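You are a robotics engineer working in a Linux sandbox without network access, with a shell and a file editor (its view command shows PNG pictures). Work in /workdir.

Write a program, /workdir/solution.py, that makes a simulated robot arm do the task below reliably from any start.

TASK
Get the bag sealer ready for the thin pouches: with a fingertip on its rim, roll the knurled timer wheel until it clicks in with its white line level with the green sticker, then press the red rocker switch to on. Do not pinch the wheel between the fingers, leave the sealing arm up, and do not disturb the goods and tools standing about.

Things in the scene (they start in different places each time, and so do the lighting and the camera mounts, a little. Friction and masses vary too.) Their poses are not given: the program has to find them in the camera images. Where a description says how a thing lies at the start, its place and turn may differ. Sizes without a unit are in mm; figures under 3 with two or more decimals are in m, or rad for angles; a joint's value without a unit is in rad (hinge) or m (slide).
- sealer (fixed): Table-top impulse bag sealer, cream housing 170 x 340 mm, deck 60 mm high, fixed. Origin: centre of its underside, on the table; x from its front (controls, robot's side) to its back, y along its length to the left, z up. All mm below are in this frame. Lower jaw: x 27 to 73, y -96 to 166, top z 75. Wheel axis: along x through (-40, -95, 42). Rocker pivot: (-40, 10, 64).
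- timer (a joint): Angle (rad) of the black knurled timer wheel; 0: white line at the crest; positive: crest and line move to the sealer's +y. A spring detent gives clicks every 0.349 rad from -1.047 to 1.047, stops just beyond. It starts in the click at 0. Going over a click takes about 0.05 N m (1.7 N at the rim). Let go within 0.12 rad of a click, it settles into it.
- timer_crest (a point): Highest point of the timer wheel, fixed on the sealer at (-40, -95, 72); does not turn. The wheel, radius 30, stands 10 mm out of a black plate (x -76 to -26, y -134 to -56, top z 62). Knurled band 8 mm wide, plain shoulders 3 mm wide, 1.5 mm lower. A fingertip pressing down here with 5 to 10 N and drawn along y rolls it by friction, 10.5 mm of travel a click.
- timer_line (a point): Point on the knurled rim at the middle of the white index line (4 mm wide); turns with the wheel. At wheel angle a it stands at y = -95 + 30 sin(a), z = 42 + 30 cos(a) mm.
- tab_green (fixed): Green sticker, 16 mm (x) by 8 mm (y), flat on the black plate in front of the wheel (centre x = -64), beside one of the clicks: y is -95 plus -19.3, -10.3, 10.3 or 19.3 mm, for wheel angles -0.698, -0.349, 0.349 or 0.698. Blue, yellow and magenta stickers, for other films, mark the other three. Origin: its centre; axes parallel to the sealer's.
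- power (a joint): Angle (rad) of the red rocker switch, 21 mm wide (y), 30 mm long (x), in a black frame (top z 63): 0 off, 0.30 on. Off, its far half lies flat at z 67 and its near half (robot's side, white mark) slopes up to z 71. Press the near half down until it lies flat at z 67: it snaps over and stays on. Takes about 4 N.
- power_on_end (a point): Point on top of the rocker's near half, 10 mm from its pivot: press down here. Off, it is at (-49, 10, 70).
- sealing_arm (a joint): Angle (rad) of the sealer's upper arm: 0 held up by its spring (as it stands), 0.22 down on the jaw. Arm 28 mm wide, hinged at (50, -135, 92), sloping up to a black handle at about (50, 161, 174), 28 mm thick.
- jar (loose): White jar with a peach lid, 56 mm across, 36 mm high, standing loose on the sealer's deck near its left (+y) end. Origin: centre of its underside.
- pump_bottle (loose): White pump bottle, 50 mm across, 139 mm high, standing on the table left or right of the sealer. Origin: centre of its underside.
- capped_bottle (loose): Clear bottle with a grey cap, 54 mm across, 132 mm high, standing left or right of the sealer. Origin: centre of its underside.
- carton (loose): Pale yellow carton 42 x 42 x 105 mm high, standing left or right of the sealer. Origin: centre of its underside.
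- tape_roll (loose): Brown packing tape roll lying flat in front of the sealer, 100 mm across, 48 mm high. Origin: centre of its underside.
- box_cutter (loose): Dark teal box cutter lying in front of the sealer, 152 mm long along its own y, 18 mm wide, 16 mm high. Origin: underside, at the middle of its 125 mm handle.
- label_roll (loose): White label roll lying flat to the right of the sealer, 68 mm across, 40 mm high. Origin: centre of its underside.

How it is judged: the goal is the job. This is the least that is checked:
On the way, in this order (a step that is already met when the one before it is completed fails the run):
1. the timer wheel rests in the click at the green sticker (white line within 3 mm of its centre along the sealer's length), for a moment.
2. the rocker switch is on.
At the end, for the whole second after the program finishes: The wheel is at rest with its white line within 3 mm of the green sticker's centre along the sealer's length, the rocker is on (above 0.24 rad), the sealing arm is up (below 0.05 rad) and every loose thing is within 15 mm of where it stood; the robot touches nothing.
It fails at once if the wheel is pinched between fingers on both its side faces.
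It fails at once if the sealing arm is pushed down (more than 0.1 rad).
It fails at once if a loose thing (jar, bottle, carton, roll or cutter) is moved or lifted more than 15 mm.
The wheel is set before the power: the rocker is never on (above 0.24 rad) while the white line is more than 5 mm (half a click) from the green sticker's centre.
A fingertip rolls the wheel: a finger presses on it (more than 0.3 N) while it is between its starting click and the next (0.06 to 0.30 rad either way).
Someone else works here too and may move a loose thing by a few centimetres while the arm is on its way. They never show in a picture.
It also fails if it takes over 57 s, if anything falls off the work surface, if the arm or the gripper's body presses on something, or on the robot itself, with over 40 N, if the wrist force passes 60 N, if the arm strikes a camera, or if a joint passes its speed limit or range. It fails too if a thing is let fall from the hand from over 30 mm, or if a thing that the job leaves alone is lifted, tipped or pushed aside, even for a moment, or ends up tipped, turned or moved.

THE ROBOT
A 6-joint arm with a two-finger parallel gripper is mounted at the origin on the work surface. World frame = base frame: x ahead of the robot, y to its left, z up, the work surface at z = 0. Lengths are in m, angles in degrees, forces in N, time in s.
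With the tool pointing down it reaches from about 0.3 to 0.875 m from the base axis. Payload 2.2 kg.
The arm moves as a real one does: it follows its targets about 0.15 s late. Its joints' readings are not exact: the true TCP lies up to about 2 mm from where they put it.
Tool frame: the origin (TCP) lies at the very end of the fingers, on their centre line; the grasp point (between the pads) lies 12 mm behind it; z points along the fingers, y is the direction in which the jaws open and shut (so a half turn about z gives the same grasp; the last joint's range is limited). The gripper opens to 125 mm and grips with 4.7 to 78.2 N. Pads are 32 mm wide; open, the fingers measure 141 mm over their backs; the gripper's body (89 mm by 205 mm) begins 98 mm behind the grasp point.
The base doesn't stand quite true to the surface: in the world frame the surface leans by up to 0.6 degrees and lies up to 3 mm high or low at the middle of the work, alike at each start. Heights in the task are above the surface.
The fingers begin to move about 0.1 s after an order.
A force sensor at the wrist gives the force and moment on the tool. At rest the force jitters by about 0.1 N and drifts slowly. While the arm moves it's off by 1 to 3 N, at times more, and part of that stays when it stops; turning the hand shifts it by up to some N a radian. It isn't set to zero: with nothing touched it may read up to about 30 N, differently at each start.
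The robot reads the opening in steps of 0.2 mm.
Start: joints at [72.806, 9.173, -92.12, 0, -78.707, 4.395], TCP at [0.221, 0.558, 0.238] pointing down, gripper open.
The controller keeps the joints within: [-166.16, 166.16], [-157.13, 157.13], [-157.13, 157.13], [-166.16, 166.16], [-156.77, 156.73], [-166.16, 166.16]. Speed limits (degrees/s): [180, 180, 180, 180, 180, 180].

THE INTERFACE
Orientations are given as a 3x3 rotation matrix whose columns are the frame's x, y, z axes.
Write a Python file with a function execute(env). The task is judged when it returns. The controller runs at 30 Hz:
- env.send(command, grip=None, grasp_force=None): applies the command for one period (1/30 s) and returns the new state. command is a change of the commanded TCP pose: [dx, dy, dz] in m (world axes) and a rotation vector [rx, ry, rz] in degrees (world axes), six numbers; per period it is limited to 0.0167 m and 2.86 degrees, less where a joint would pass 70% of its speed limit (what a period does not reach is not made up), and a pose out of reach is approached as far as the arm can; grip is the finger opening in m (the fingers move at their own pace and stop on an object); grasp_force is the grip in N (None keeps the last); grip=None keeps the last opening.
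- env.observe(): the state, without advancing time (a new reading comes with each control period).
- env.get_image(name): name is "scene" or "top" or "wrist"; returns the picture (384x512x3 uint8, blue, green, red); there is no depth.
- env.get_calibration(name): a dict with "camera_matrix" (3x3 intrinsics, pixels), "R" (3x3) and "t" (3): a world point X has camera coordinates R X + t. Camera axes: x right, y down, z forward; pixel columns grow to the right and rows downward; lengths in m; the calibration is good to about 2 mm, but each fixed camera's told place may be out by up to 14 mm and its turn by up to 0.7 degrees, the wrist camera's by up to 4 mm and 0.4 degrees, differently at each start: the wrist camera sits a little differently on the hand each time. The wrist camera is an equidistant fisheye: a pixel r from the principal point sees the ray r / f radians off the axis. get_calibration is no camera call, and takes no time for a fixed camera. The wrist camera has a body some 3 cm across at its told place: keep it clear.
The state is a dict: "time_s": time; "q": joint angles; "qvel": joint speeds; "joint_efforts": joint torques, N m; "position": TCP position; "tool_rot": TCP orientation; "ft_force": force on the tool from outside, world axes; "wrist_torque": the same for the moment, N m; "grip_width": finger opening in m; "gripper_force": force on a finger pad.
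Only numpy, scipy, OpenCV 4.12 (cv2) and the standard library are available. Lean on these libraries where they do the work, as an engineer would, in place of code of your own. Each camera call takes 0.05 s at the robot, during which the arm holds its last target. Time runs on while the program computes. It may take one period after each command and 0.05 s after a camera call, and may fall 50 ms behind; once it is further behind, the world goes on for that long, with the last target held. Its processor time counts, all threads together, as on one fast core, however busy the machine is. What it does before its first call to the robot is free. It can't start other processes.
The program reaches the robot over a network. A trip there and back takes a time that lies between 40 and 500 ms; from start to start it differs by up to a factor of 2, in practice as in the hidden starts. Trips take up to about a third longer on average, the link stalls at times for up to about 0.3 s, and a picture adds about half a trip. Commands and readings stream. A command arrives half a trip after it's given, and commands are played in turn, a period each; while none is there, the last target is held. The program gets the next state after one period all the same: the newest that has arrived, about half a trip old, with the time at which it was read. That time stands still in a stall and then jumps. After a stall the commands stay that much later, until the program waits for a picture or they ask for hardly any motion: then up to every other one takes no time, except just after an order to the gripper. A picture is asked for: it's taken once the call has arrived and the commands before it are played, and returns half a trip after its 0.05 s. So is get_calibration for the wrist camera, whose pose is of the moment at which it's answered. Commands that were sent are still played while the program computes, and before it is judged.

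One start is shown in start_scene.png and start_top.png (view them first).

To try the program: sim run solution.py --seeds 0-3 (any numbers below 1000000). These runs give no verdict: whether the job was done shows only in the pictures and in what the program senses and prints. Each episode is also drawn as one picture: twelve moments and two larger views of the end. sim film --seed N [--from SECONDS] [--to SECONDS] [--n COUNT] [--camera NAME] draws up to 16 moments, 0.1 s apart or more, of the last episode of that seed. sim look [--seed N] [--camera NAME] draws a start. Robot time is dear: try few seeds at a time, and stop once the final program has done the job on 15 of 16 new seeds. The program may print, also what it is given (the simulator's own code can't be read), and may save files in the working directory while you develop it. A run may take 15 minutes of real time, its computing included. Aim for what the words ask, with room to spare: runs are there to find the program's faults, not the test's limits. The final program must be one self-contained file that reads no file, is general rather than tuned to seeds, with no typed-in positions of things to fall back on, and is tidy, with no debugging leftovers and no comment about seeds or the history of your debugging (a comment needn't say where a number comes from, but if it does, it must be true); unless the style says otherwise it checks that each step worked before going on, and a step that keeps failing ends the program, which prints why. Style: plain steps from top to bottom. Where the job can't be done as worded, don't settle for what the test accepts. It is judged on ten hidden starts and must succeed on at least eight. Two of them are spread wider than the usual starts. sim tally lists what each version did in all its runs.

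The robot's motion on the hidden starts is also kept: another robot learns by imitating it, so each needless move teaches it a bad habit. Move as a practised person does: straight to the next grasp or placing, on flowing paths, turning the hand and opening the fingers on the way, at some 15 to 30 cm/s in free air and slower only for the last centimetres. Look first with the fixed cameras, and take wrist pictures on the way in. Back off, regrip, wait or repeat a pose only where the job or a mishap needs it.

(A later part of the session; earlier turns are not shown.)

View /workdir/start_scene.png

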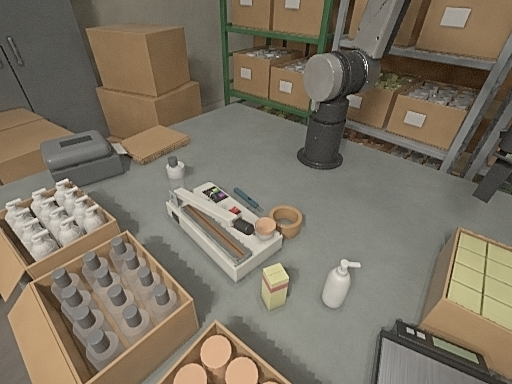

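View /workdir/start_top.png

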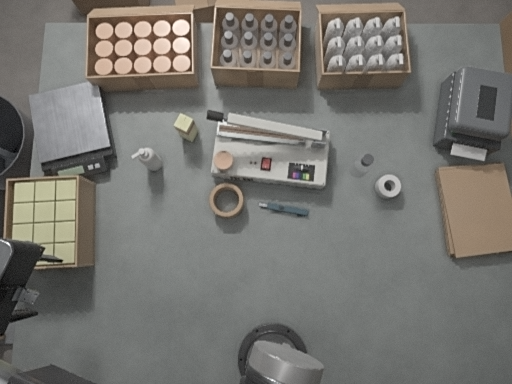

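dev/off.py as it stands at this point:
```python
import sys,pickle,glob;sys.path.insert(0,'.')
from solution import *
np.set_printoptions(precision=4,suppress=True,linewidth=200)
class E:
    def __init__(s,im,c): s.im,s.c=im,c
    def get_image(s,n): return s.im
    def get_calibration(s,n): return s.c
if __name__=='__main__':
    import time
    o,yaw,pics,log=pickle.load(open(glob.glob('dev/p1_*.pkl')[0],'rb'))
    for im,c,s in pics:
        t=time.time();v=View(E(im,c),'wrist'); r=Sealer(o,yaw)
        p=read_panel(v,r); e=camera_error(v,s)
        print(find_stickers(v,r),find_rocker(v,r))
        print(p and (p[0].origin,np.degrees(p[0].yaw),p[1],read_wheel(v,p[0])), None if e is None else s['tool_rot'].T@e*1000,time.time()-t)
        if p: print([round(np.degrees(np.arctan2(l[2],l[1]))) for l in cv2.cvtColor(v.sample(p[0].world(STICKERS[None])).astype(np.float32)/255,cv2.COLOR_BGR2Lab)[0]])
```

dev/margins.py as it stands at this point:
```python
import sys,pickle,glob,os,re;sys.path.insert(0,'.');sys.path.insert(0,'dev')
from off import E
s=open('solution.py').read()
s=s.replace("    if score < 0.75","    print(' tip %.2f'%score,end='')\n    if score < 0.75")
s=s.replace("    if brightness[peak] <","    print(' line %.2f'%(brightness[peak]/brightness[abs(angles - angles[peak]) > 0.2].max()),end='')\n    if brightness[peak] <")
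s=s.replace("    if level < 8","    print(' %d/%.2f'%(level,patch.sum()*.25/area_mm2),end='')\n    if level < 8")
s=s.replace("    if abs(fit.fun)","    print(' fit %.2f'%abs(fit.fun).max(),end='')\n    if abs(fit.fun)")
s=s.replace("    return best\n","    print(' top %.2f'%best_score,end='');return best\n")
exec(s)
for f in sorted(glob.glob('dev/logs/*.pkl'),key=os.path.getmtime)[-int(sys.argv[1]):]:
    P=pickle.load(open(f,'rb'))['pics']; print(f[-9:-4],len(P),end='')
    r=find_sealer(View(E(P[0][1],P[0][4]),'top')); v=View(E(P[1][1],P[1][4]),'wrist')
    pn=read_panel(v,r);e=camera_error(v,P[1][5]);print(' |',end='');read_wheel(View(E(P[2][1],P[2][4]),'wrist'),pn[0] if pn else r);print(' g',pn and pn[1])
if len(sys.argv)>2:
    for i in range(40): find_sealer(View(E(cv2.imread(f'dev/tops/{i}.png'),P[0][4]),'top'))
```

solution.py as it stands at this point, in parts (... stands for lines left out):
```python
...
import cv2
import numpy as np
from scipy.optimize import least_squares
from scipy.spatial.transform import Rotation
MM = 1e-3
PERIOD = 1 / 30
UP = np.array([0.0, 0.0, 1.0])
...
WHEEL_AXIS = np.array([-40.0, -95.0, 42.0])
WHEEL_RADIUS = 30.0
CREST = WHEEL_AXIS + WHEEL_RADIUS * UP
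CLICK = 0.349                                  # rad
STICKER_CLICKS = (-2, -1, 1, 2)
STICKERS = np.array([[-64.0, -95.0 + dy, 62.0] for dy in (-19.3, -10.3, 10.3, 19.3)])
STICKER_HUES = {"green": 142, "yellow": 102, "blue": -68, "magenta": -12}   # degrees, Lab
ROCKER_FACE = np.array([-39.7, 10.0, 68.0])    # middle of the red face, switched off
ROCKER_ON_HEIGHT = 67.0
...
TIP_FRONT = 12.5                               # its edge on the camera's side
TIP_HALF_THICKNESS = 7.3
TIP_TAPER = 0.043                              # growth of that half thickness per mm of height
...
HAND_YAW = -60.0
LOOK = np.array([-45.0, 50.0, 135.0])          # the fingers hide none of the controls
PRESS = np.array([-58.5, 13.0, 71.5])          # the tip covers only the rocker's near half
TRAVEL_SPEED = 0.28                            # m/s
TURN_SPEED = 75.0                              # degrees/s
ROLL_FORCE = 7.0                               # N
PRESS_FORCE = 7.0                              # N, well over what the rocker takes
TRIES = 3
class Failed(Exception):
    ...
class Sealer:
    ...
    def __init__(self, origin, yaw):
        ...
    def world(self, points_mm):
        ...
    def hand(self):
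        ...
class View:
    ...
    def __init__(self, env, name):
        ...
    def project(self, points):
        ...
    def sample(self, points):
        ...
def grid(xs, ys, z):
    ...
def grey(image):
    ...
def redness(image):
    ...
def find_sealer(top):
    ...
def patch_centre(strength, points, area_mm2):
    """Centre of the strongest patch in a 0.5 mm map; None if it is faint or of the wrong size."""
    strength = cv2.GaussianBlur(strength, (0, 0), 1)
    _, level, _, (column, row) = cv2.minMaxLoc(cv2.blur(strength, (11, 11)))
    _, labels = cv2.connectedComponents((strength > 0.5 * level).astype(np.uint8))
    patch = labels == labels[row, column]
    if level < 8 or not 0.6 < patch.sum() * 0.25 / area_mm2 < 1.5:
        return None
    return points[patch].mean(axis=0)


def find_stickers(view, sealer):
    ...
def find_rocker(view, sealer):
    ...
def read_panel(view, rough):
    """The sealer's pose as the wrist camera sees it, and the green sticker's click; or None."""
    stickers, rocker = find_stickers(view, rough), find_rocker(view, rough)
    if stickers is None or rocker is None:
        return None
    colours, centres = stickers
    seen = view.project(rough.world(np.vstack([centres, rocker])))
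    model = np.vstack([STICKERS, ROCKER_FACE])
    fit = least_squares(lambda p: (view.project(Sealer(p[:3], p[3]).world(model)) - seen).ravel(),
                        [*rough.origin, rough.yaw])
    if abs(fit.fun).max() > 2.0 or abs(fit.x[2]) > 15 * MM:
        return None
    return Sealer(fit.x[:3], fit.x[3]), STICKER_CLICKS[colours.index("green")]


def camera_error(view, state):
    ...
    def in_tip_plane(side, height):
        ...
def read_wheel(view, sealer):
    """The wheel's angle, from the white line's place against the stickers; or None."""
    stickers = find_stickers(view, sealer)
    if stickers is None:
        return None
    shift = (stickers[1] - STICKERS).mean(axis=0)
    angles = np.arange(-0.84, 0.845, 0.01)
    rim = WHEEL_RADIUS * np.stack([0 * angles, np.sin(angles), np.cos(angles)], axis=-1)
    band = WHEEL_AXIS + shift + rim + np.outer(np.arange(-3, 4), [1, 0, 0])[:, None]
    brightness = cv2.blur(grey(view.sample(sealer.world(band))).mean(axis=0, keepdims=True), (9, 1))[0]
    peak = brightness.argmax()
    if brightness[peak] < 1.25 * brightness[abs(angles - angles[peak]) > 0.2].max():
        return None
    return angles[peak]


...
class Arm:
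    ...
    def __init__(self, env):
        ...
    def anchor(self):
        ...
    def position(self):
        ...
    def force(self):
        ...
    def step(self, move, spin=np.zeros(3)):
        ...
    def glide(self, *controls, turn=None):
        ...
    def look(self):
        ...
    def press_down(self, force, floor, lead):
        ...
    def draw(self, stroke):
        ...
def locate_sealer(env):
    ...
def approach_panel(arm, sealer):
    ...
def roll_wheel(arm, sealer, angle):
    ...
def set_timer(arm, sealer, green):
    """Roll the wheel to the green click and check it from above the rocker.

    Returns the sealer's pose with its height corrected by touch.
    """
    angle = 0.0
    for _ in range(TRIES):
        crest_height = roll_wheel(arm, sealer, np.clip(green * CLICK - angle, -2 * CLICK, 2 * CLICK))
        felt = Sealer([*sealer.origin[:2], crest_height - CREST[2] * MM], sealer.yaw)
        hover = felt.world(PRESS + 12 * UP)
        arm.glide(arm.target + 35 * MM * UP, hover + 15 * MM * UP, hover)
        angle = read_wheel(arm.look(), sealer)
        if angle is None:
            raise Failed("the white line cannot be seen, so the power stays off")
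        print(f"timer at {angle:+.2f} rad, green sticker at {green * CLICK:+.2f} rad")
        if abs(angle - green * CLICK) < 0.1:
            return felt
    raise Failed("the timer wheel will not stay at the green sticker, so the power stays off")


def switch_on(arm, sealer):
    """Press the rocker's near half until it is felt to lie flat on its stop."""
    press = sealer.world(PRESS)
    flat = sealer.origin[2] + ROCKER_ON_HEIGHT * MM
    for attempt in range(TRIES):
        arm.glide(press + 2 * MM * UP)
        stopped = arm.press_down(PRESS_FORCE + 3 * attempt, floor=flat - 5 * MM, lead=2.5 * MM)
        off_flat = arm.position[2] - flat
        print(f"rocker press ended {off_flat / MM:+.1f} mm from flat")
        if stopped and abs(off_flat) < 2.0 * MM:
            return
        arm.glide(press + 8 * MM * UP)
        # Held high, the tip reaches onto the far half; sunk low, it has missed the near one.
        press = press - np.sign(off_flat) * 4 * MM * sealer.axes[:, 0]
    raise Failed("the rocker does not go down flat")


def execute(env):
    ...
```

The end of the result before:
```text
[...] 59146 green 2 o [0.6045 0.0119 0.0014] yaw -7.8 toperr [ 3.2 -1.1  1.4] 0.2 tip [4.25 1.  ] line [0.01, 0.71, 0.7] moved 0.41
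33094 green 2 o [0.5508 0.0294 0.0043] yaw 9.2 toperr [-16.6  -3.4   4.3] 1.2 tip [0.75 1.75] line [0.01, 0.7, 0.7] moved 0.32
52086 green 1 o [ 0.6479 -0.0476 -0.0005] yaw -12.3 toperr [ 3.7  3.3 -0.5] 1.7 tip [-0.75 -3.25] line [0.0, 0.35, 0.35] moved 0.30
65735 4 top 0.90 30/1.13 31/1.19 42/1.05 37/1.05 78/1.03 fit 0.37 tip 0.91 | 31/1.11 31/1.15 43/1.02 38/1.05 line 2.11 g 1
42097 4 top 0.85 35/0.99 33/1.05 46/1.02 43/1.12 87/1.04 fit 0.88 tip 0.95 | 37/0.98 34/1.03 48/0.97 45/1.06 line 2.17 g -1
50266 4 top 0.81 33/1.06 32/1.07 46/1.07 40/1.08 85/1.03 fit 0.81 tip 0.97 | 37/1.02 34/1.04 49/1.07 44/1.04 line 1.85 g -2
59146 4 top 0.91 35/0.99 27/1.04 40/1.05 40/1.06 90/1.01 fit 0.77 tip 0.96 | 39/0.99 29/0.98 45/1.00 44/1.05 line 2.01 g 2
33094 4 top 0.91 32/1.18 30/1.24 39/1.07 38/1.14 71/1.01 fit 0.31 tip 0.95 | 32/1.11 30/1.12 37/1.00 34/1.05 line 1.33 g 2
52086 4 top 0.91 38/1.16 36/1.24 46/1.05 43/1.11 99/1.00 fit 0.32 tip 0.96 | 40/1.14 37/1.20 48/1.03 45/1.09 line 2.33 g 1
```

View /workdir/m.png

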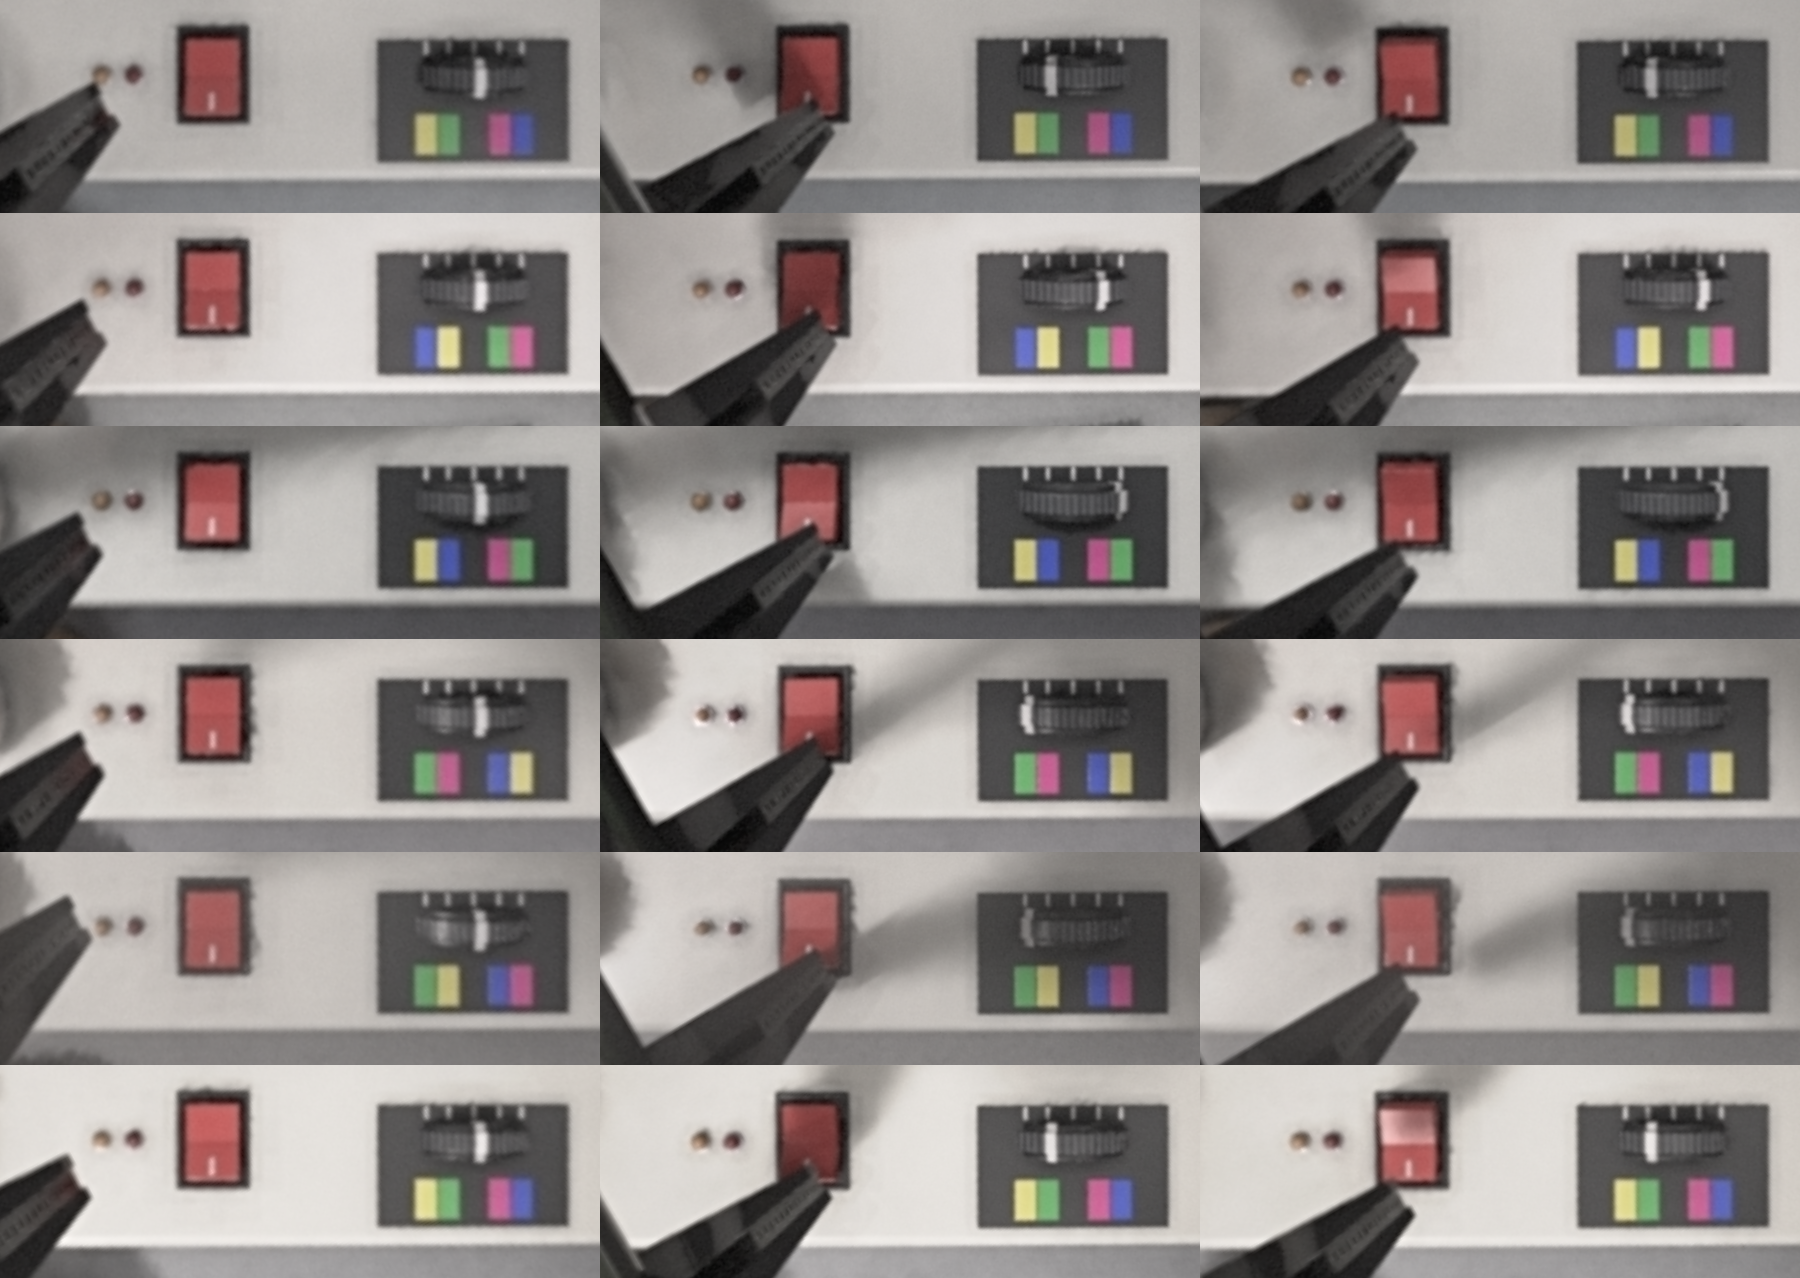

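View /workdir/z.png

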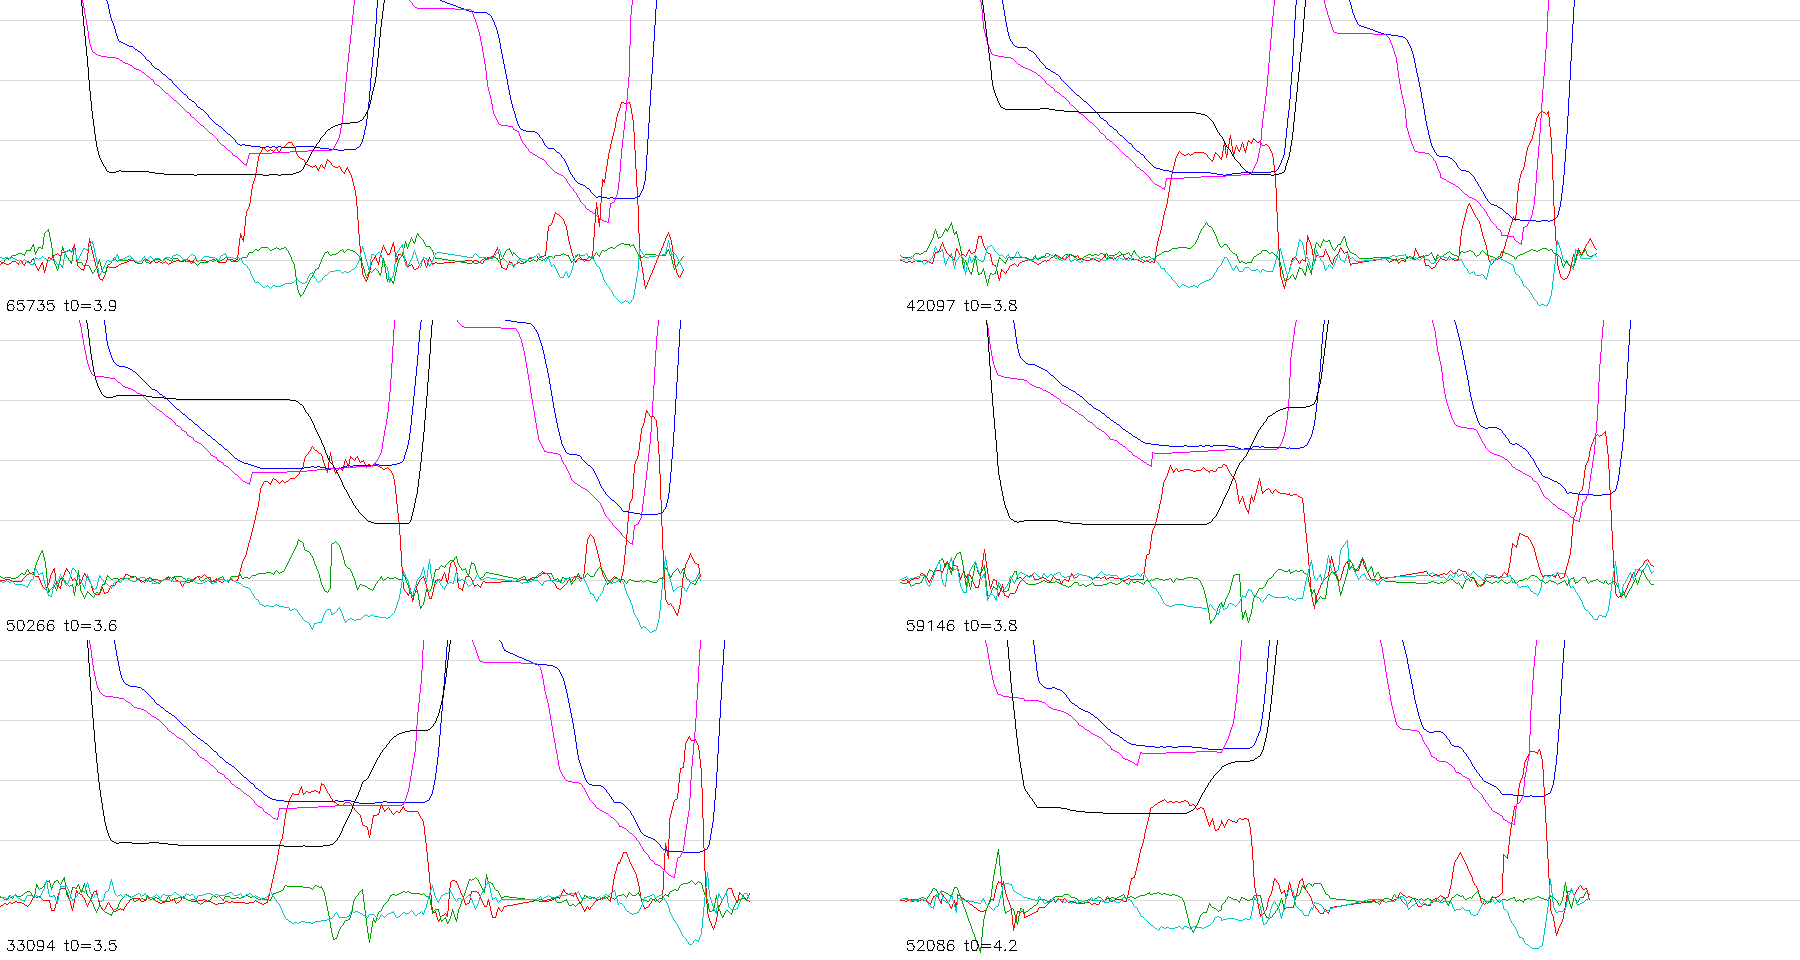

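```bash
cd /workdir; cat > dev/prof.py <<'E'
import sys,pickle,glob,os;sys.path.insert(0,'.');sys.path.insert(0,'dev')
from off import *
T=[]
for f in sorted(glob.glob('dev/logs/*.pkl'),key=os.path.getmtime)[-12:]:
    P=pickle.load(open(f,'rb'))['pics']
    r=find_sealer(View(E(P[0][1],P[0][4]),'top')); s,g=read_panel(View(E(P[1][1],P[1][4]),'wrist'),r)
    v=View(E(P[2][1],P[2][4]),'wrist'); shift=(find_stickers(v,s)[1]-STICKERS).mean(0)
    a=np.arange(-1.1,1.105,.01); xs=np.arange(-9,9.1,.5)
    rad=np.where(abs(xs)>4,28.5,30)[:,None,None]
    band=WHEEL_AXIS+shift+rad*np.stack([0*a,np.sin(a),np.cos(a)],-1)+np.outer(xs,[1,0,0])[:,None]
    im=v.sample(s.world(band)); b=grey(im)[abs(xs)<=3].mean(0); b2=grey(im)[(abs(xs)>4.4)&(abs(xs)<6.6)].mean(0)
    p=np.full((220,len(a)*2,3),255,np.uint8)
    for y,c in((b,(0,0,0)),(b2,(0,0,255))): cv2.polylines(p,[np.c_[np.arange(len(a))*2,230-y].astype(np.int32)],False,c)
    x=int((g*CLICK+1.1)*200);cv2.line(p,(x,200),(x,220),(0,160,0))
    T.append(np.vstack([cv2.resize(im,(len(a)*2,111)),p]))
while len(T)%4:T.append(T[0]*0)
cv2.imwrite('m.png',np.vstack([np.hstack(T[i:i+4]) for i in range(0,len(T),4)]))
E
python3 dev/prof.py
```

View /workdir/m.png

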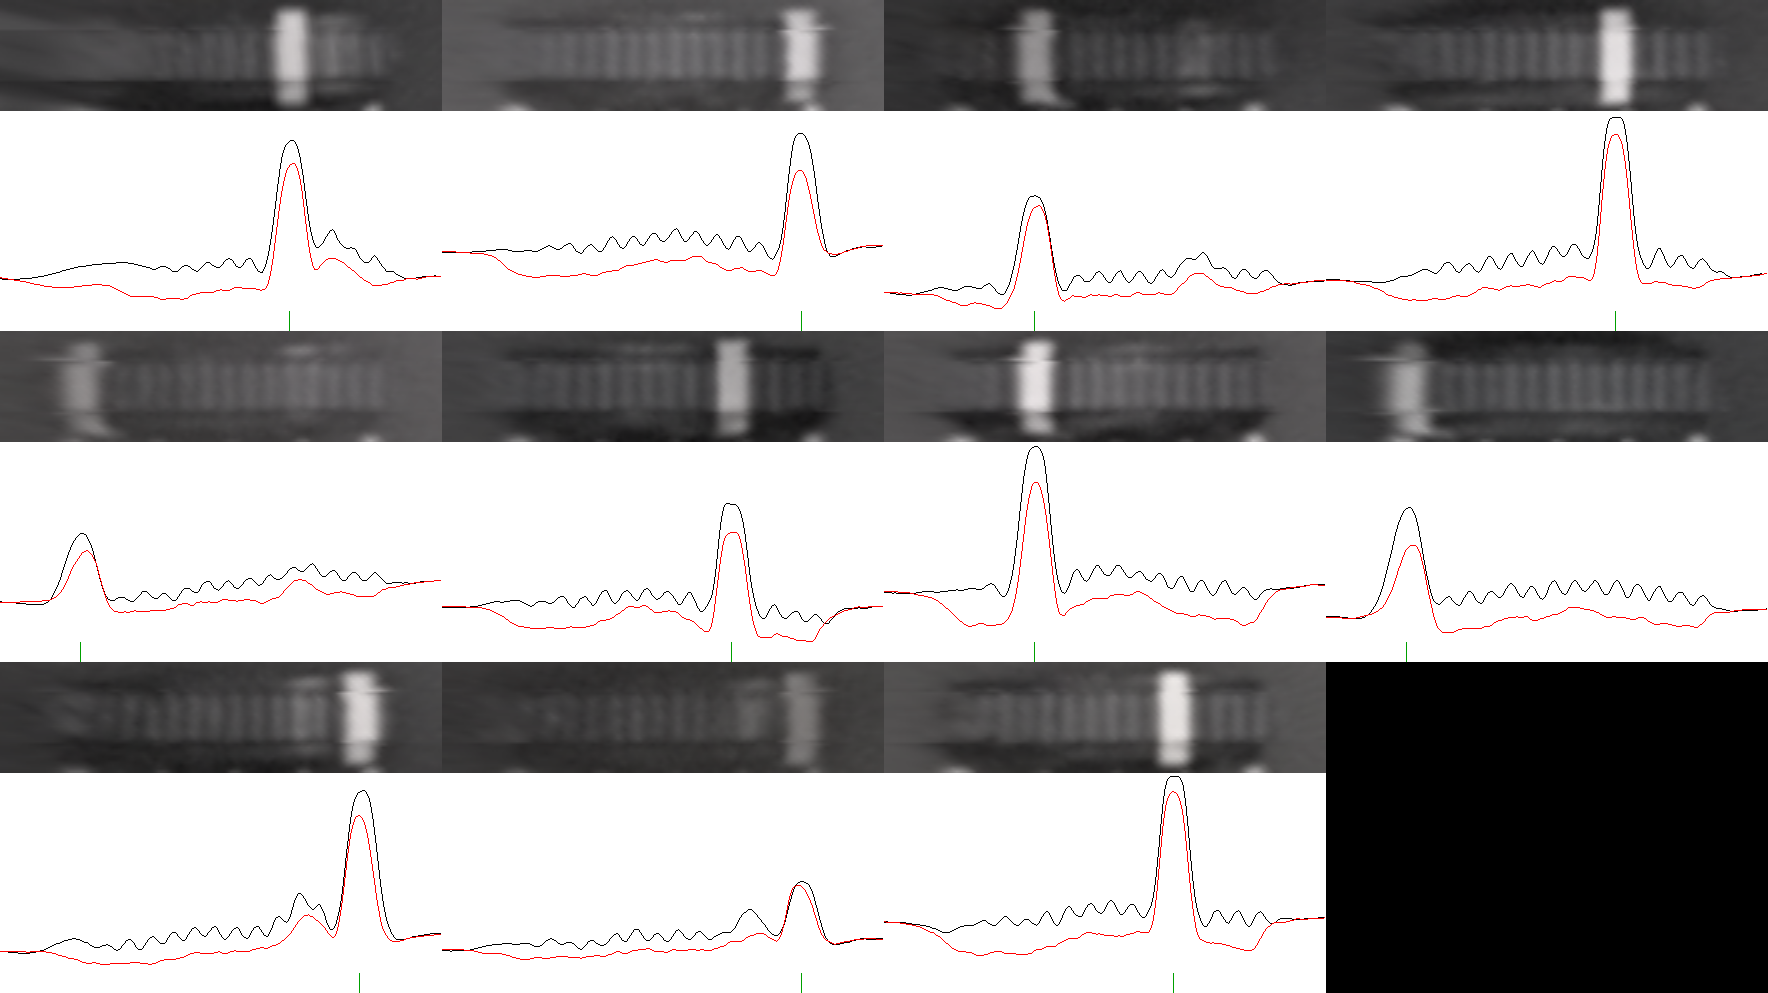

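```bash
cd /workdir; python3 - <<'E'
s=open('solution.py').read()
def rep(a,b):
    global s
    assert s.count(a)==1,a
    s=s.replace(a,b)
i=s.index("    angles = np.arange(-0.84");j=s.index("    return angles[peak]\n")
s=s[:i]+'''    angles = np.linspace(-1.0, 1.0, 201)
    rim = WHEEL_RADIUS * np.stack([0 * angles, np.sin(angles), np.cos(angles)], axis=-1)
    band = WHEEL_AXIS + shift + rim + np.outer(np.arange(-5, 6), [1, 0, 0])[:, None]
    brightness = cv2.blur(grey(view.sample(sealer.world(band))).mean(axis=0, keepdims=True), (9, 1))[0]
    # The line outshines both its flanks, even in shadow; glare on the knurling is broader.
    flank = 13
    ridge = brightness[flank:-flank] - np.maximum(brightness[:-2 * flank], brightness[2 * flank:])
    angles = angles[flank:-flank]
    line = angles[ridge.argmax()]
    if ridge.max() < max(10, 1.5 * ridge[abs(angles - line) > 0.15].max()):
        return None
    return line
'''+s[j+len("    return angles[peak]\n"):]
rep('''        if angle is None:
            raise''','''        if angle is None:
            arm.glide(felt.world(PRESS + [0, -30, 60]))   # shifts the glare and the hand's shadow
            angle = read_wheel(arm.look(), sealer)
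        if angle is None:
            raise''')
rep("abs(fit.fun).max() > 2.0","abs(fit.fun).max() > 2.5")
rep("not 0.6 < patch.sum() * 0.25 / area_mm2 < 1.5","not 0.6 < patch.sum() * 0.25 / area_mm2 < 1.7")
rep('''        arm.glide(press + 2 * MM * UP)
''','''        arm.glide(np.r_[press[:2], arm.target[2]], press + 2 * MM * UP)
''')
open('solution.py','w').write(s)
m=open('dev/margins.py').read()
m=m.replace('''s=s.replace("    if level''','''s=s.replace("    if ridge.max()","    print(' line %.2f ridge %.0f next %.0f'%(line,ridge.max(),ridge[abs(angles - line) > 0.15].max()),end='')\\n    if ridge.max()")\ns=s.replace("    if level''',1)
open('dev/margins.py','w').write(m)
E
python3 dev/margins.py 11; cat solution.py
```

```bash
cd /workdir; sim film --seed 7 --from 2 --to 12.5 --n 12 --camera scene
```

```text
26538 4 top 0.90 32/1.00 30/1.04 43/1.05 37/1.07 79/1.04 fit 1.07 tip 0.89 | 33/0.95 31/1.01 45/1.01 39/1.06 line 0.36 ridge 95 next 3 g 1
28514 4 top 0.88 35/0.92 31/0.99 45/1.04 41/1.05 86/1.00 fit 0.82 tip 0.91 | 37/0.93 33/0.99 48/1.01 44/1.04 line 0.70 ridge 93 next 3 g 2
51796 4 top 0.89 28/0.99 30/1.04 37/1.01 34/1.08 85/1.03 fit 0.78 tip 0.92 | 25/0.99 27/1.00 34/0.95 31/1.05 line -0.34 ridge 78 next 13 g -1
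71006 4 top 0.85 35/1.21 32/1.19 47/1.17 41/1.11 83/1.04 fit 0.48 tip 0.97 | 34/1.17 31/1.13 49/1.14 43/1.07 line 0.34 ridge 131 next 2 g 1
19752 4 top 0.90 33/1.17 32/1.23 44/1.05 41/1.11 79/1.01 fit 0.38 tip 0.89 | 32/1.10 32/1.16 47/1.04 44/1.07 line -0.69 ridge 41 next 7 g -2
65735 4 top 0.90 30/1.13 31/1.19 42/1.05 37/1.05 78/1.03 fit 0.37 tip 0.91 | 31/1.11 31/1.15 43/1.02 38/1.05 line 0.34 ridge 95 next 4 g 1
42097 4 top 0.85 35/0.99 33/1.05 46/1.02 43/1.12 87/1.04 fit 0.88 tip 0.95 | 37/0.98 34/1.03 48/0.97 45/1.06 line -0.34 ridge 121 next 3 g -1
50266 4 top 0.81 33/1.06 32/1.07 46/1.07 40/1.08 85/1.03 fit 0.81 tip 0.97 | 37/1.02 34/1.04 49/1.07 44/1.04 line -0.68 ridge 58 next 3 g -2
59146 4 top 0.91 35/0.99 27/1.04 40/1.05 40/1.06 90/1.01 fit 0.77 tip 0.96 | 39/0.99 29/0.98 45/1.00 44/1.05 line 0.70 ridge 108 next 18 g 2
33094 4 top 0.91 32/1.18 30/1.24 39/1.07 38/1.14 71/1.01 fit 0.31 tip 0.95 | 32/1.11 30/1.12 37/1.00 34/1.05 line 0.68 ridge 45 next 12 g 2
52086 4 top 0.91 38/1.16 36/1.24 46/1.05 43/1.11 99/1.00 fit 0.32 tip 0.96 | 40/1.14 37/1.20 48/1.03 45/1.09 line 0.34 ridge 129 next 3 g 1
"""Set the bag sealer's timer wheel to the green sticker, then switch the sealer on.

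The shut fingers serve as one fingertip. The hand points down, turned so that the
tip's flat end is long enough to carry the wheel two clicks in one stroke, and so
that the wrist camera is over the wheel when the tip is over the rocker.
"""
import cv2
import numpy as np
from scipy.optimize import least_squares
from scipy.spatial.transform import Rotation

MM = 1e-3
PERIOD = 1 / 30
UP = np.array([0.0, 0.0, 1.0])

# The sealer, in mm in its own frame.
WHEEL_AXIS = np.array([-40.0, -95.0, 42.0])
WHEEL_RADIUS = 30.0
CREST = WHEEL_AXIS + WHEEL_RADIUS * UP
CLICK = 0.349                                  # rad
STICKER_CLICKS = (-2, -1, 1, 2)
STICKERS = np.array([[-64.0, -95.0 + dy, 62.0] for dy in (-19.3, -10.3, 10.3, 19.3)])
STICKER_HUES = {"green": 142, "yellow": 102, "blue": -68, "magenta": -12}   # degrees, Lab
ROCKER_FACE = np.array([-39.7, 10.0, 68.0])    # middle of the red face, switched off
ROCKER_ON_HEIGHT = 67.0

# The shut fingertip, in mm in the tool frame.
TIP_FRONT = 12.5                               # its edge on the camera's side
TIP_HALF_THICKNESS = 7.3
TIP_TAPER = 0.043                              # growth of that half thickness per mm of height

# The hand's turn and the TCP's places, in degrees and mm in the sealer's frame.
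HAND_YAW = -60.0
LOOK = np.array([-45.0, 50.0, 135.0])          # the fingers hide none of the controls
PRESS = np.array([-58.5, 13.0, 71.5])          # the tip covers only the rocker's near half

TRAVEL_SPEED = 0.28                            # m/s
TURN_SPEED = 75.0                              # degrees/s
ROLL_FORCE = 7.0                               # N
PRESS_FORCE = 7.0                              # N, well over what the rocker takes
TRIES = 3


class Failed(Exception):
    """A step did not work; the message says why."""


class Sealer:
    """The sealer's pose in the world."""

    def __init__(self, origin, yaw):
        self.origin, self.yaw = np.array(origin, float), yaw
        self.axes = Rotation.from_euler("z", yaw).as_matrix()

    def world(self, points_mm):
        return self.origin + np.asarray(points_mm) * MM @ self.axes.T

    def hand(self):
        """The tool's working orientation."""
        return Rotation.from_euler("xz", [np.pi, self.yaw + np.radians(HAND_YAW)])


# ---------------------------------------------------------------- seeing

class View:
    """One picture with its calibration."""

    def __init__(self, env, name):
        self.image = env.get_image(name)
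        calibration = env.get_calibration(name)
        self.K, self.R, self.t = (np.array(calibration[k]) for k in ("camera_matrix", "R", "t"))
        self.centre = -self.R.T @ self.t
        self.fisheye = name == "wrist"

    def project(self, points):
        p = points @ self.R.T + self.t
        side = np.linalg.norm(p[..., :2], axis=-1, keepdims=True) + 1e-12
        radius = np.arctan2(side, p[..., 2:]) if self.fisheye else side / p[..., 2:]
        return p[..., :2] / side * radius * np.diag(self.K)[:2] + self.K[:2, 2]

    def sample(self, points):
        """The picture's colours at a 2D array of world points."""
        return cv2.remap(self.image, self.project(points).astype(np.float32), None, cv2.INTER_LINEAR)


def grid(xs, ys, z):
    x, y = np.meshgrid(xs, ys, indexing="ij")
    return np.stack([x, y, np.full(x.shape, z)], axis=-1)


def grey(image):
    return cv2.cvtColor(image, cv2.COLOR_BGR2GRAY).astype(np.float32)


def redness(image):
    b, g, r = cv2.split(image.astype(np.float32))
    return r - np.maximum(g, b) - abs(g - b)


def find_sealer(top):
    """Rough pose: the red spot and turn at which the picture best matches the control panel."""
    panel = grid(np.arange(-82, -9, 3.0), np.arange(-155, 60, 3.0), 63.0)
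    x, y = panel[..., 0], panel[..., 1]
    pattern = np.ones(x.shape, np.float32)
    pattern[(abs(x + 51) < 25) & (abs(y + 95) < 39)] = 0.0
    pattern[(abs(x + 40) < 19) & (abs(y - 10) < 14)] = 0.2

    red = cv2.GaussianBlur(redness(top.image), (0, 0), 2)
    spots = np.argwhere((red == cv2.dilate(red, np.ones((15, 15)))) & (red > max(12, 0.5 * red.max())))
    best_score, best = 0.5, None
    for row, column in spots:
        ray = top.R.T @ np.linalg.solve(top.K, [column, row, 1.0])
        rocker = top.centre + ray * (ROCKER_FACE[2] * MM - top.centre[2]) / ray[2]
        for yaw in np.radians(np.arange(-80, 81, 2)):
            sealer = Sealer(rocker - Sealer(np.zeros(3), yaw).world(ROCKER_FACE), yaw)
            score = cv2.matchTemplate(grey(top.sample(sealer.world(panel))), pattern, cv2.TM_CCOEFF_NORMED).item()
            if score > best_score:
                best_score, best = score, sealer
    return best


def patch_centre(strength, points, area_mm2):
    """Centre of the strongest patch in a 0.5 mm map; None if it is faint or of the wrong size."""
    strength = cv2.GaussianBlur(strength, (0, 0), 1)
    _, level, _, (column, row) = cv2.minMaxLoc(cv2.blur(strength, (11, 11)))
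    _, labels = cv2.connectedComponents((strength > 0.5 * level).astype(np.uint8))
    patch = labels == labels[row, column]
    if level < 8 or not 0.6 < patch.sum() * 0.25 / area_mm2 < 1.7:
        return None
    return points[patch].mean(axis=0)


def find_stickers(view, sealer):
    """The stickers' colours and centres (mm, in the given frame), in order along y; or None."""
    points = grid(np.arange(-105, -22, 0.5), np.arange(-160, -30, 0.5), STICKERS[0, 2])
    lab = cv2.cvtColor(view.sample(sealer.world(points)).astype(np.float32) / 255, cv2.COLOR_BGR2Lab)
    chroma = lab[..., 1] + 1j * lab[..., 2]
    centres = {}
    for colour, hue in STICKER_HUES.items():
        turned = chroma * np.exp(-1j * np.radians(hue))
        strength = np.where(abs(np.angle(turned)) < np.radians(21), turned.real, 0)
        centres[colour] = patch_centre(strength.astype(np.float32), points, 16 * 8)
        if centres[colour] is None:
            return None
    colours = sorted(centres, key=lambda colour: centres[colour][1])
    return colours, np.array([centres[colour] for colour in colours])


def find_rocker(view, sealer):
    points = grid(np.arange(-90, 10, 0.5), np.arange(-40, 60, 0.5), ROCKER_FACE[2])
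    return patch_centre(redness(view.sample(sealer.world(points))), points, 30 * 21)


def read_panel(view, rough):
    """The sealer's pose as the wrist camera sees it, and the green sticker's click; or None."""
    stickers, rocker = find_stickers(view, rough), find_rocker(view, rough)
    if stickers is None or rocker is None:
        return None
    colours, centres = stickers
    seen = view.project(rough.world(np.vstack([centres, rocker])))
    model = np.vstack([STICKERS, ROCKER_FACE])
    fit = least_squares(lambda p: (view.project(Sealer(p[:3], p[3]).world(model)) - seen).ravel(),
                        [*rough.origin, rough.yaw])
    if abs(fit.fun).max() > 2.5 or abs(fit.x[2]) > 15 * MM:
        return None
    return Sealer(fit.x[:3], fit.x[3]), STICKER_CLICKS[colours.index("green")]


def camera_error(view, state):
    """How far from its place the wrist camera sees the fingertip (world vector); or None.

    Whatever it sees close to the tip is out by the same amount.
    """
    step, reach = 0.25, 8.0
    tcp, axes = np.array(state["position"]), np.array(state["tool_rot"])
    camera = axes.T @ (view.centre - tcp) / MM

    def in_tip_plane(side, height):
        corner = np.array([TIP_FRONT, side * (TIP_HALF_THICKNESS + TIP_TAPER * height), -height])
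        return (camera + (corner - camera) * camera[2] / (camera[2] + height))[:2]

    low, high = np.array([TIP_FRONT - 9, -12]), np.array([TIP_FRONT + 4, 16])
    corners = np.array([in_tip_plane(*c) for c in ((-1, 50), (-1, 0), (1, 0), (1, 50))])
    outline = np.ones(((high - low) / step).astype(int), np.float32)
    cv2.fillConvexPoly(outline, np.rint((corners - low) / step)[:, ::-1].astype(np.int32), 0.0)
    points = grid(*(np.arange(a - reach, b + reach, step) for a, b in zip(low, high)), 0.0)
    picture = grey(view.sample(tcp + points * MM @ axes.T))
    picture = np.minimum(picture, 0.6 * float(np.percentile(picture, 90)))   # evens out shadows behind the tip
    _, score, _, (column, row) = cv2.minMaxLoc(
        cv2.matchTemplate(picture, cv2.GaussianBlur(outline, (0, 0), 2), cv2.TM_CCOEFF_NORMED))
    if score < 0.75:
        return None
    return axes @ [row * step - reach, column * step - reach, 0.0] * MM


def read_wheel(view, sealer):
    """The wheel's angle, from the white line's place against the stickers; or None."""
    stickers = find_stickers(view, sealer)
    if stickers is None:
        return None
    shift = (stickers[1] - STICKERS).mean(axis=0)
    angles = np.linspace(-1.0, 1.0, 201)
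    rim = WHEEL_RADIUS * np.stack([0 * angles, np.sin(angles), np.cos(angles)], axis=-1)
    band = WHEEL_AXIS + shift + rim + np.outer(np.arange(-5, 6), [1, 0, 0])[:, None]
    brightness = cv2.blur(grey(view.sample(sealer.world(band))).mean(axis=0, keepdims=True), (9, 1))[0]
    # The line outshines both its flanks, even in shadow; glare on the knurling is broader.
    flank = 13
    ridge = brightness[flank:-flank] - np.maximum(brightness[:-2 * flank], brightness[2 * flank:])
    angles = angles[flank:-flank]
    line = angles[ridge.argmax()]
    if ridge.max() < max(10, 1.5 * ridge[abs(angles - line) > 0.15].max()):
        return None
    return line


# ---------------------------------------------------------------- moving

class Arm:
    """Streams commands, fingers shut, and keeps track of the commanded pose."""

    def __init__(self, env):
        self.env = env
        self.anchor()

    def anchor(self):
        """At rest and touching nothing: take the pose as the target and the force as zero."""
        self.state = self.env.observe()
        self.target = self.position
        self.turn = Rotation.from_matrix(self.state["tool_rot"])
        self.force_zero = self.state["ft_force"][2]

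    @property
    def position(self):
        return np.array(self.state["position"])

    @property
    def force(self):
        """Upward force on the fingertip."""
        return self.state["ft_force"][2] - self.force_zero

    def step(self, move, spin=np.zeros(3)):
        self.state = self.env.send([*move, *spin], grip=0.0, grasp_force=40.0)
        self.target = self.target + move

    def glide(self, *controls, turn=None):
        """Follow the Bezier curve with these control points, easing in and out."""
        u = np.linspace(0, 1, 200)[:, None]
        curve = [self.target, *controls]
        while len(curve) > 1:
            curve = [(1 - u) * a + u * b for a, b in zip(curve, curve[1:])]
        curve = curve[0]
        along = np.r_[0, np.cumsum(np.linalg.norm(np.diff(curve, axis=0), axis=1))]
        ramp = np.clip(np.sqrt(along[-1] / 0.5), 0.2, 0.55)
        turn = self.turn if turn is None else turn
        spin = (turn * self.turn.inv()).as_rotvec(degrees=True)
        duration = ramp + max(along[-1] / TRAVEL_SPEED, np.linalg.norm(spin) / TURN_SPEED, ramp)
        t = np.linspace(0, duration, int(duration / PERIOD) + 2)[1:-1]
        shares = np.sin(np.pi / 2 * np.minimum(np.minimum(t, duration - t) / ramp, 1)) ** 2
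        shares /= shares.sum()
        for share, done in zip(shares, np.cumsum(shares)):
            point = np.array([np.interp(done * along[-1], along, axis) for axis in curve.T])
            self.step(point - self.target, spin * share)
        self.turn = turn

    def look(self):
        """A wrist picture, as soon as the arm has caught up with its target."""
        for _ in range(30):
            self.step(np.zeros(3))
            if np.abs(self.state["qvel"]).max() < 1.5:
                break
        view = View(self.env, "wrist")
        self.anchor()
        return view

    def press_down(self, force, floor, lead):
        """Sink until the fingertip bears this force; False if it reaches the floor height first.

        The target slows as it gets `lead` ahead of the measured height, which
        bounds the force however late the readings come. On contact it eases
        back to a light press.
        """
        while self.force < force:
            if self.target[2] < floor:
                return False
            slack = lead - (self.position[2] - self.target[2])
            self.step(-UP * np.clip(10 * slack, 1 * MM, 15 * MM) * PERIOD)
        self.step(UP * max(0.0, self.position[2] - 0.65 * MM - self.target[2]))
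        return True

    def draw(self, stroke):
        """Draw the fingertip along, keeping it pressed down; returns the greatest height it rode at."""
        count = int((0.4 + np.linalg.norm(stroke) / 0.025) / PERIOD)
        shares = np.sin(np.linspace(0, np.pi, count + 2)[1:-1]) ** 2
        heights = []
        for share in np.r_[shares / shares.sum(), 0, 0, 0]:
            give = np.clip(0.2 * (self.force - ROLL_FORCE), -2, 2) * MM * PERIOD
            self.step(stroke * share + UP * give)
            heights.append(self.position[2])
        return max(heights)


# ---------------------------------------------------------------- the job

def locate_sealer(env):
    for _ in range(TRIES):
        sealer = find_sealer(View(env, "top"))
        if sealer is not None:
            return sealer
    raise Failed("the top camera does not show the sealer's controls")


def approach_panel(arm, sealer):
    """Fly in over the goods, shutting the fingers, and measure the panel with the wrist camera.

    Returns the sealer's pose and the green sticker's click.
    """
    look = sealer.world(LOOK)
    arm.glide(np.r_[look[:2] + 0.15 * (arm.target - look)[:2], arm.target[2]], look, turn=sealer.hand())
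    for attempt in range(1, TRIES + 1):
        view = arm.look()
        panel, error = read_panel(view, sealer), camera_error(view, arm.state)
        if panel is not None:
            sealer, green = panel
            if error is not None:
                return Sealer(sealer.origin - error, sealer.yaw), green
            arm.glide(sealer.world(LOOK), turn=sealer.hand())
        elif attempt < TRIES:
            arm.glide(sealer.world(LOOK + attempt * 35 * UP))
    raise Failed("the wrist camera does not show the stickers, the rocker and the fingertip")


def roll_wheel(arm, sealer, angle):
    """Roll the wheel by this angle in one stroke across its crest; returns the crest's felt height."""
    stroke = sealer.axes[:, 1] * angle * WHEEL_RADIUS * MM
    start = sealer.world(CREST) - stroke / 2
    above = start + 7 * MM * UP
    arm.glide(np.r_[above[:2], max(arm.target[2] - 15 * MM, above[2] + 20 * MM)], above, turn=sealer.hand())
    if not arm.press_down(0.4 * ROLL_FORCE, floor=start[2] - 9 * MM, lead=2.0 * MM):
        raise Failed("the fingertip did not meet the timer wheel")
    return arm.draw(stroke)


def set_timer(arm, sealer, green):
    """Roll the wheel to the green click and check it from above the rocker.

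    Returns the sealer's pose with its height corrected by touch.
    """
    angle = 0.0
    for _ in range(TRIES):
        crest_height = roll_wheel(arm, sealer, np.clip(green * CLICK - angle, -2 * CLICK, 2 * CLICK))
        felt = Sealer([*sealer.origin[:2], crest_height - CREST[2] * MM], sealer.yaw)
        hover = felt.world(PRESS + 12 * UP)
        arm.glide(arm.target + 35 * MM * UP, hover + 15 * MM * UP, hover)
        angle = read_wheel(arm.look(), sealer)
        if angle is None:
            arm.glide(felt.world(PRESS + [0, -30, 60]))   # shifts the glare and the hand's shadow
            angle = read_wheel(arm.look(), sealer)
        if angle is None:
            raise Failed("the white line cannot be seen, so the power stays off")
        print(f"timer at {angle:+.2f} rad, green sticker at {green * CLICK:+.2f} rad")
        if abs(angle - green * CLICK) < 0.1:
            return felt
    raise Failed("the timer wheel will not stay at the green sticker, so the power stays off")


def switch_on(arm, sealer):
    """Press the rocker's near half until it is felt to lie flat on its stop."""
    press = sealer.world(PRESS)
    flat = sealer.origin[2] + ROCKER_ON_HEIGHT * MM
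    for attempt in range(TRIES):
        arm.glide(np.r_[press[:2], arm.target[2]], press + 2 * MM * UP)
        stopped = arm.press_down(PRESS_FORCE + 3 * attempt, floor=flat - 5 * MM, lead=2.5 * MM)
        off_flat = arm.position[2] - flat
        print(f"rocker press ended {off_flat / MM:+.1f} mm from flat")
        if stopped and abs(off_flat) < 2.0 * MM:
            return
        arm.glide(press + 8 * MM * UP)
        # Held high, the tip reaches onto the far half; sunk low, it has missed the near one.
        press = press - np.sign(off_flat) * 4 * MM * sealer.axes[:, 0]
    raise Failed("the rocker does not go down flat")


def execute(env):
    arm = Arm(env)
    try:
        sealer = locate_sealer(env)
    except Failed as reason:
        print("Stopped:", reason)
        return
    try:
        sealer, green = approach_panel(arm, sealer)
        sealer = set_timer(arm, sealer, green)
        switch_on(arm, sealer)
        print("The timer is set and the sealer is on.")
    except Failed as reason:
        print("Stopped:", reason)
    arm.glide(arm.target + 40 * MM * UP)
```

```text
picture: /workdir/pics/part_1_7.png
```

View /workdir/pics/part_1_7.png

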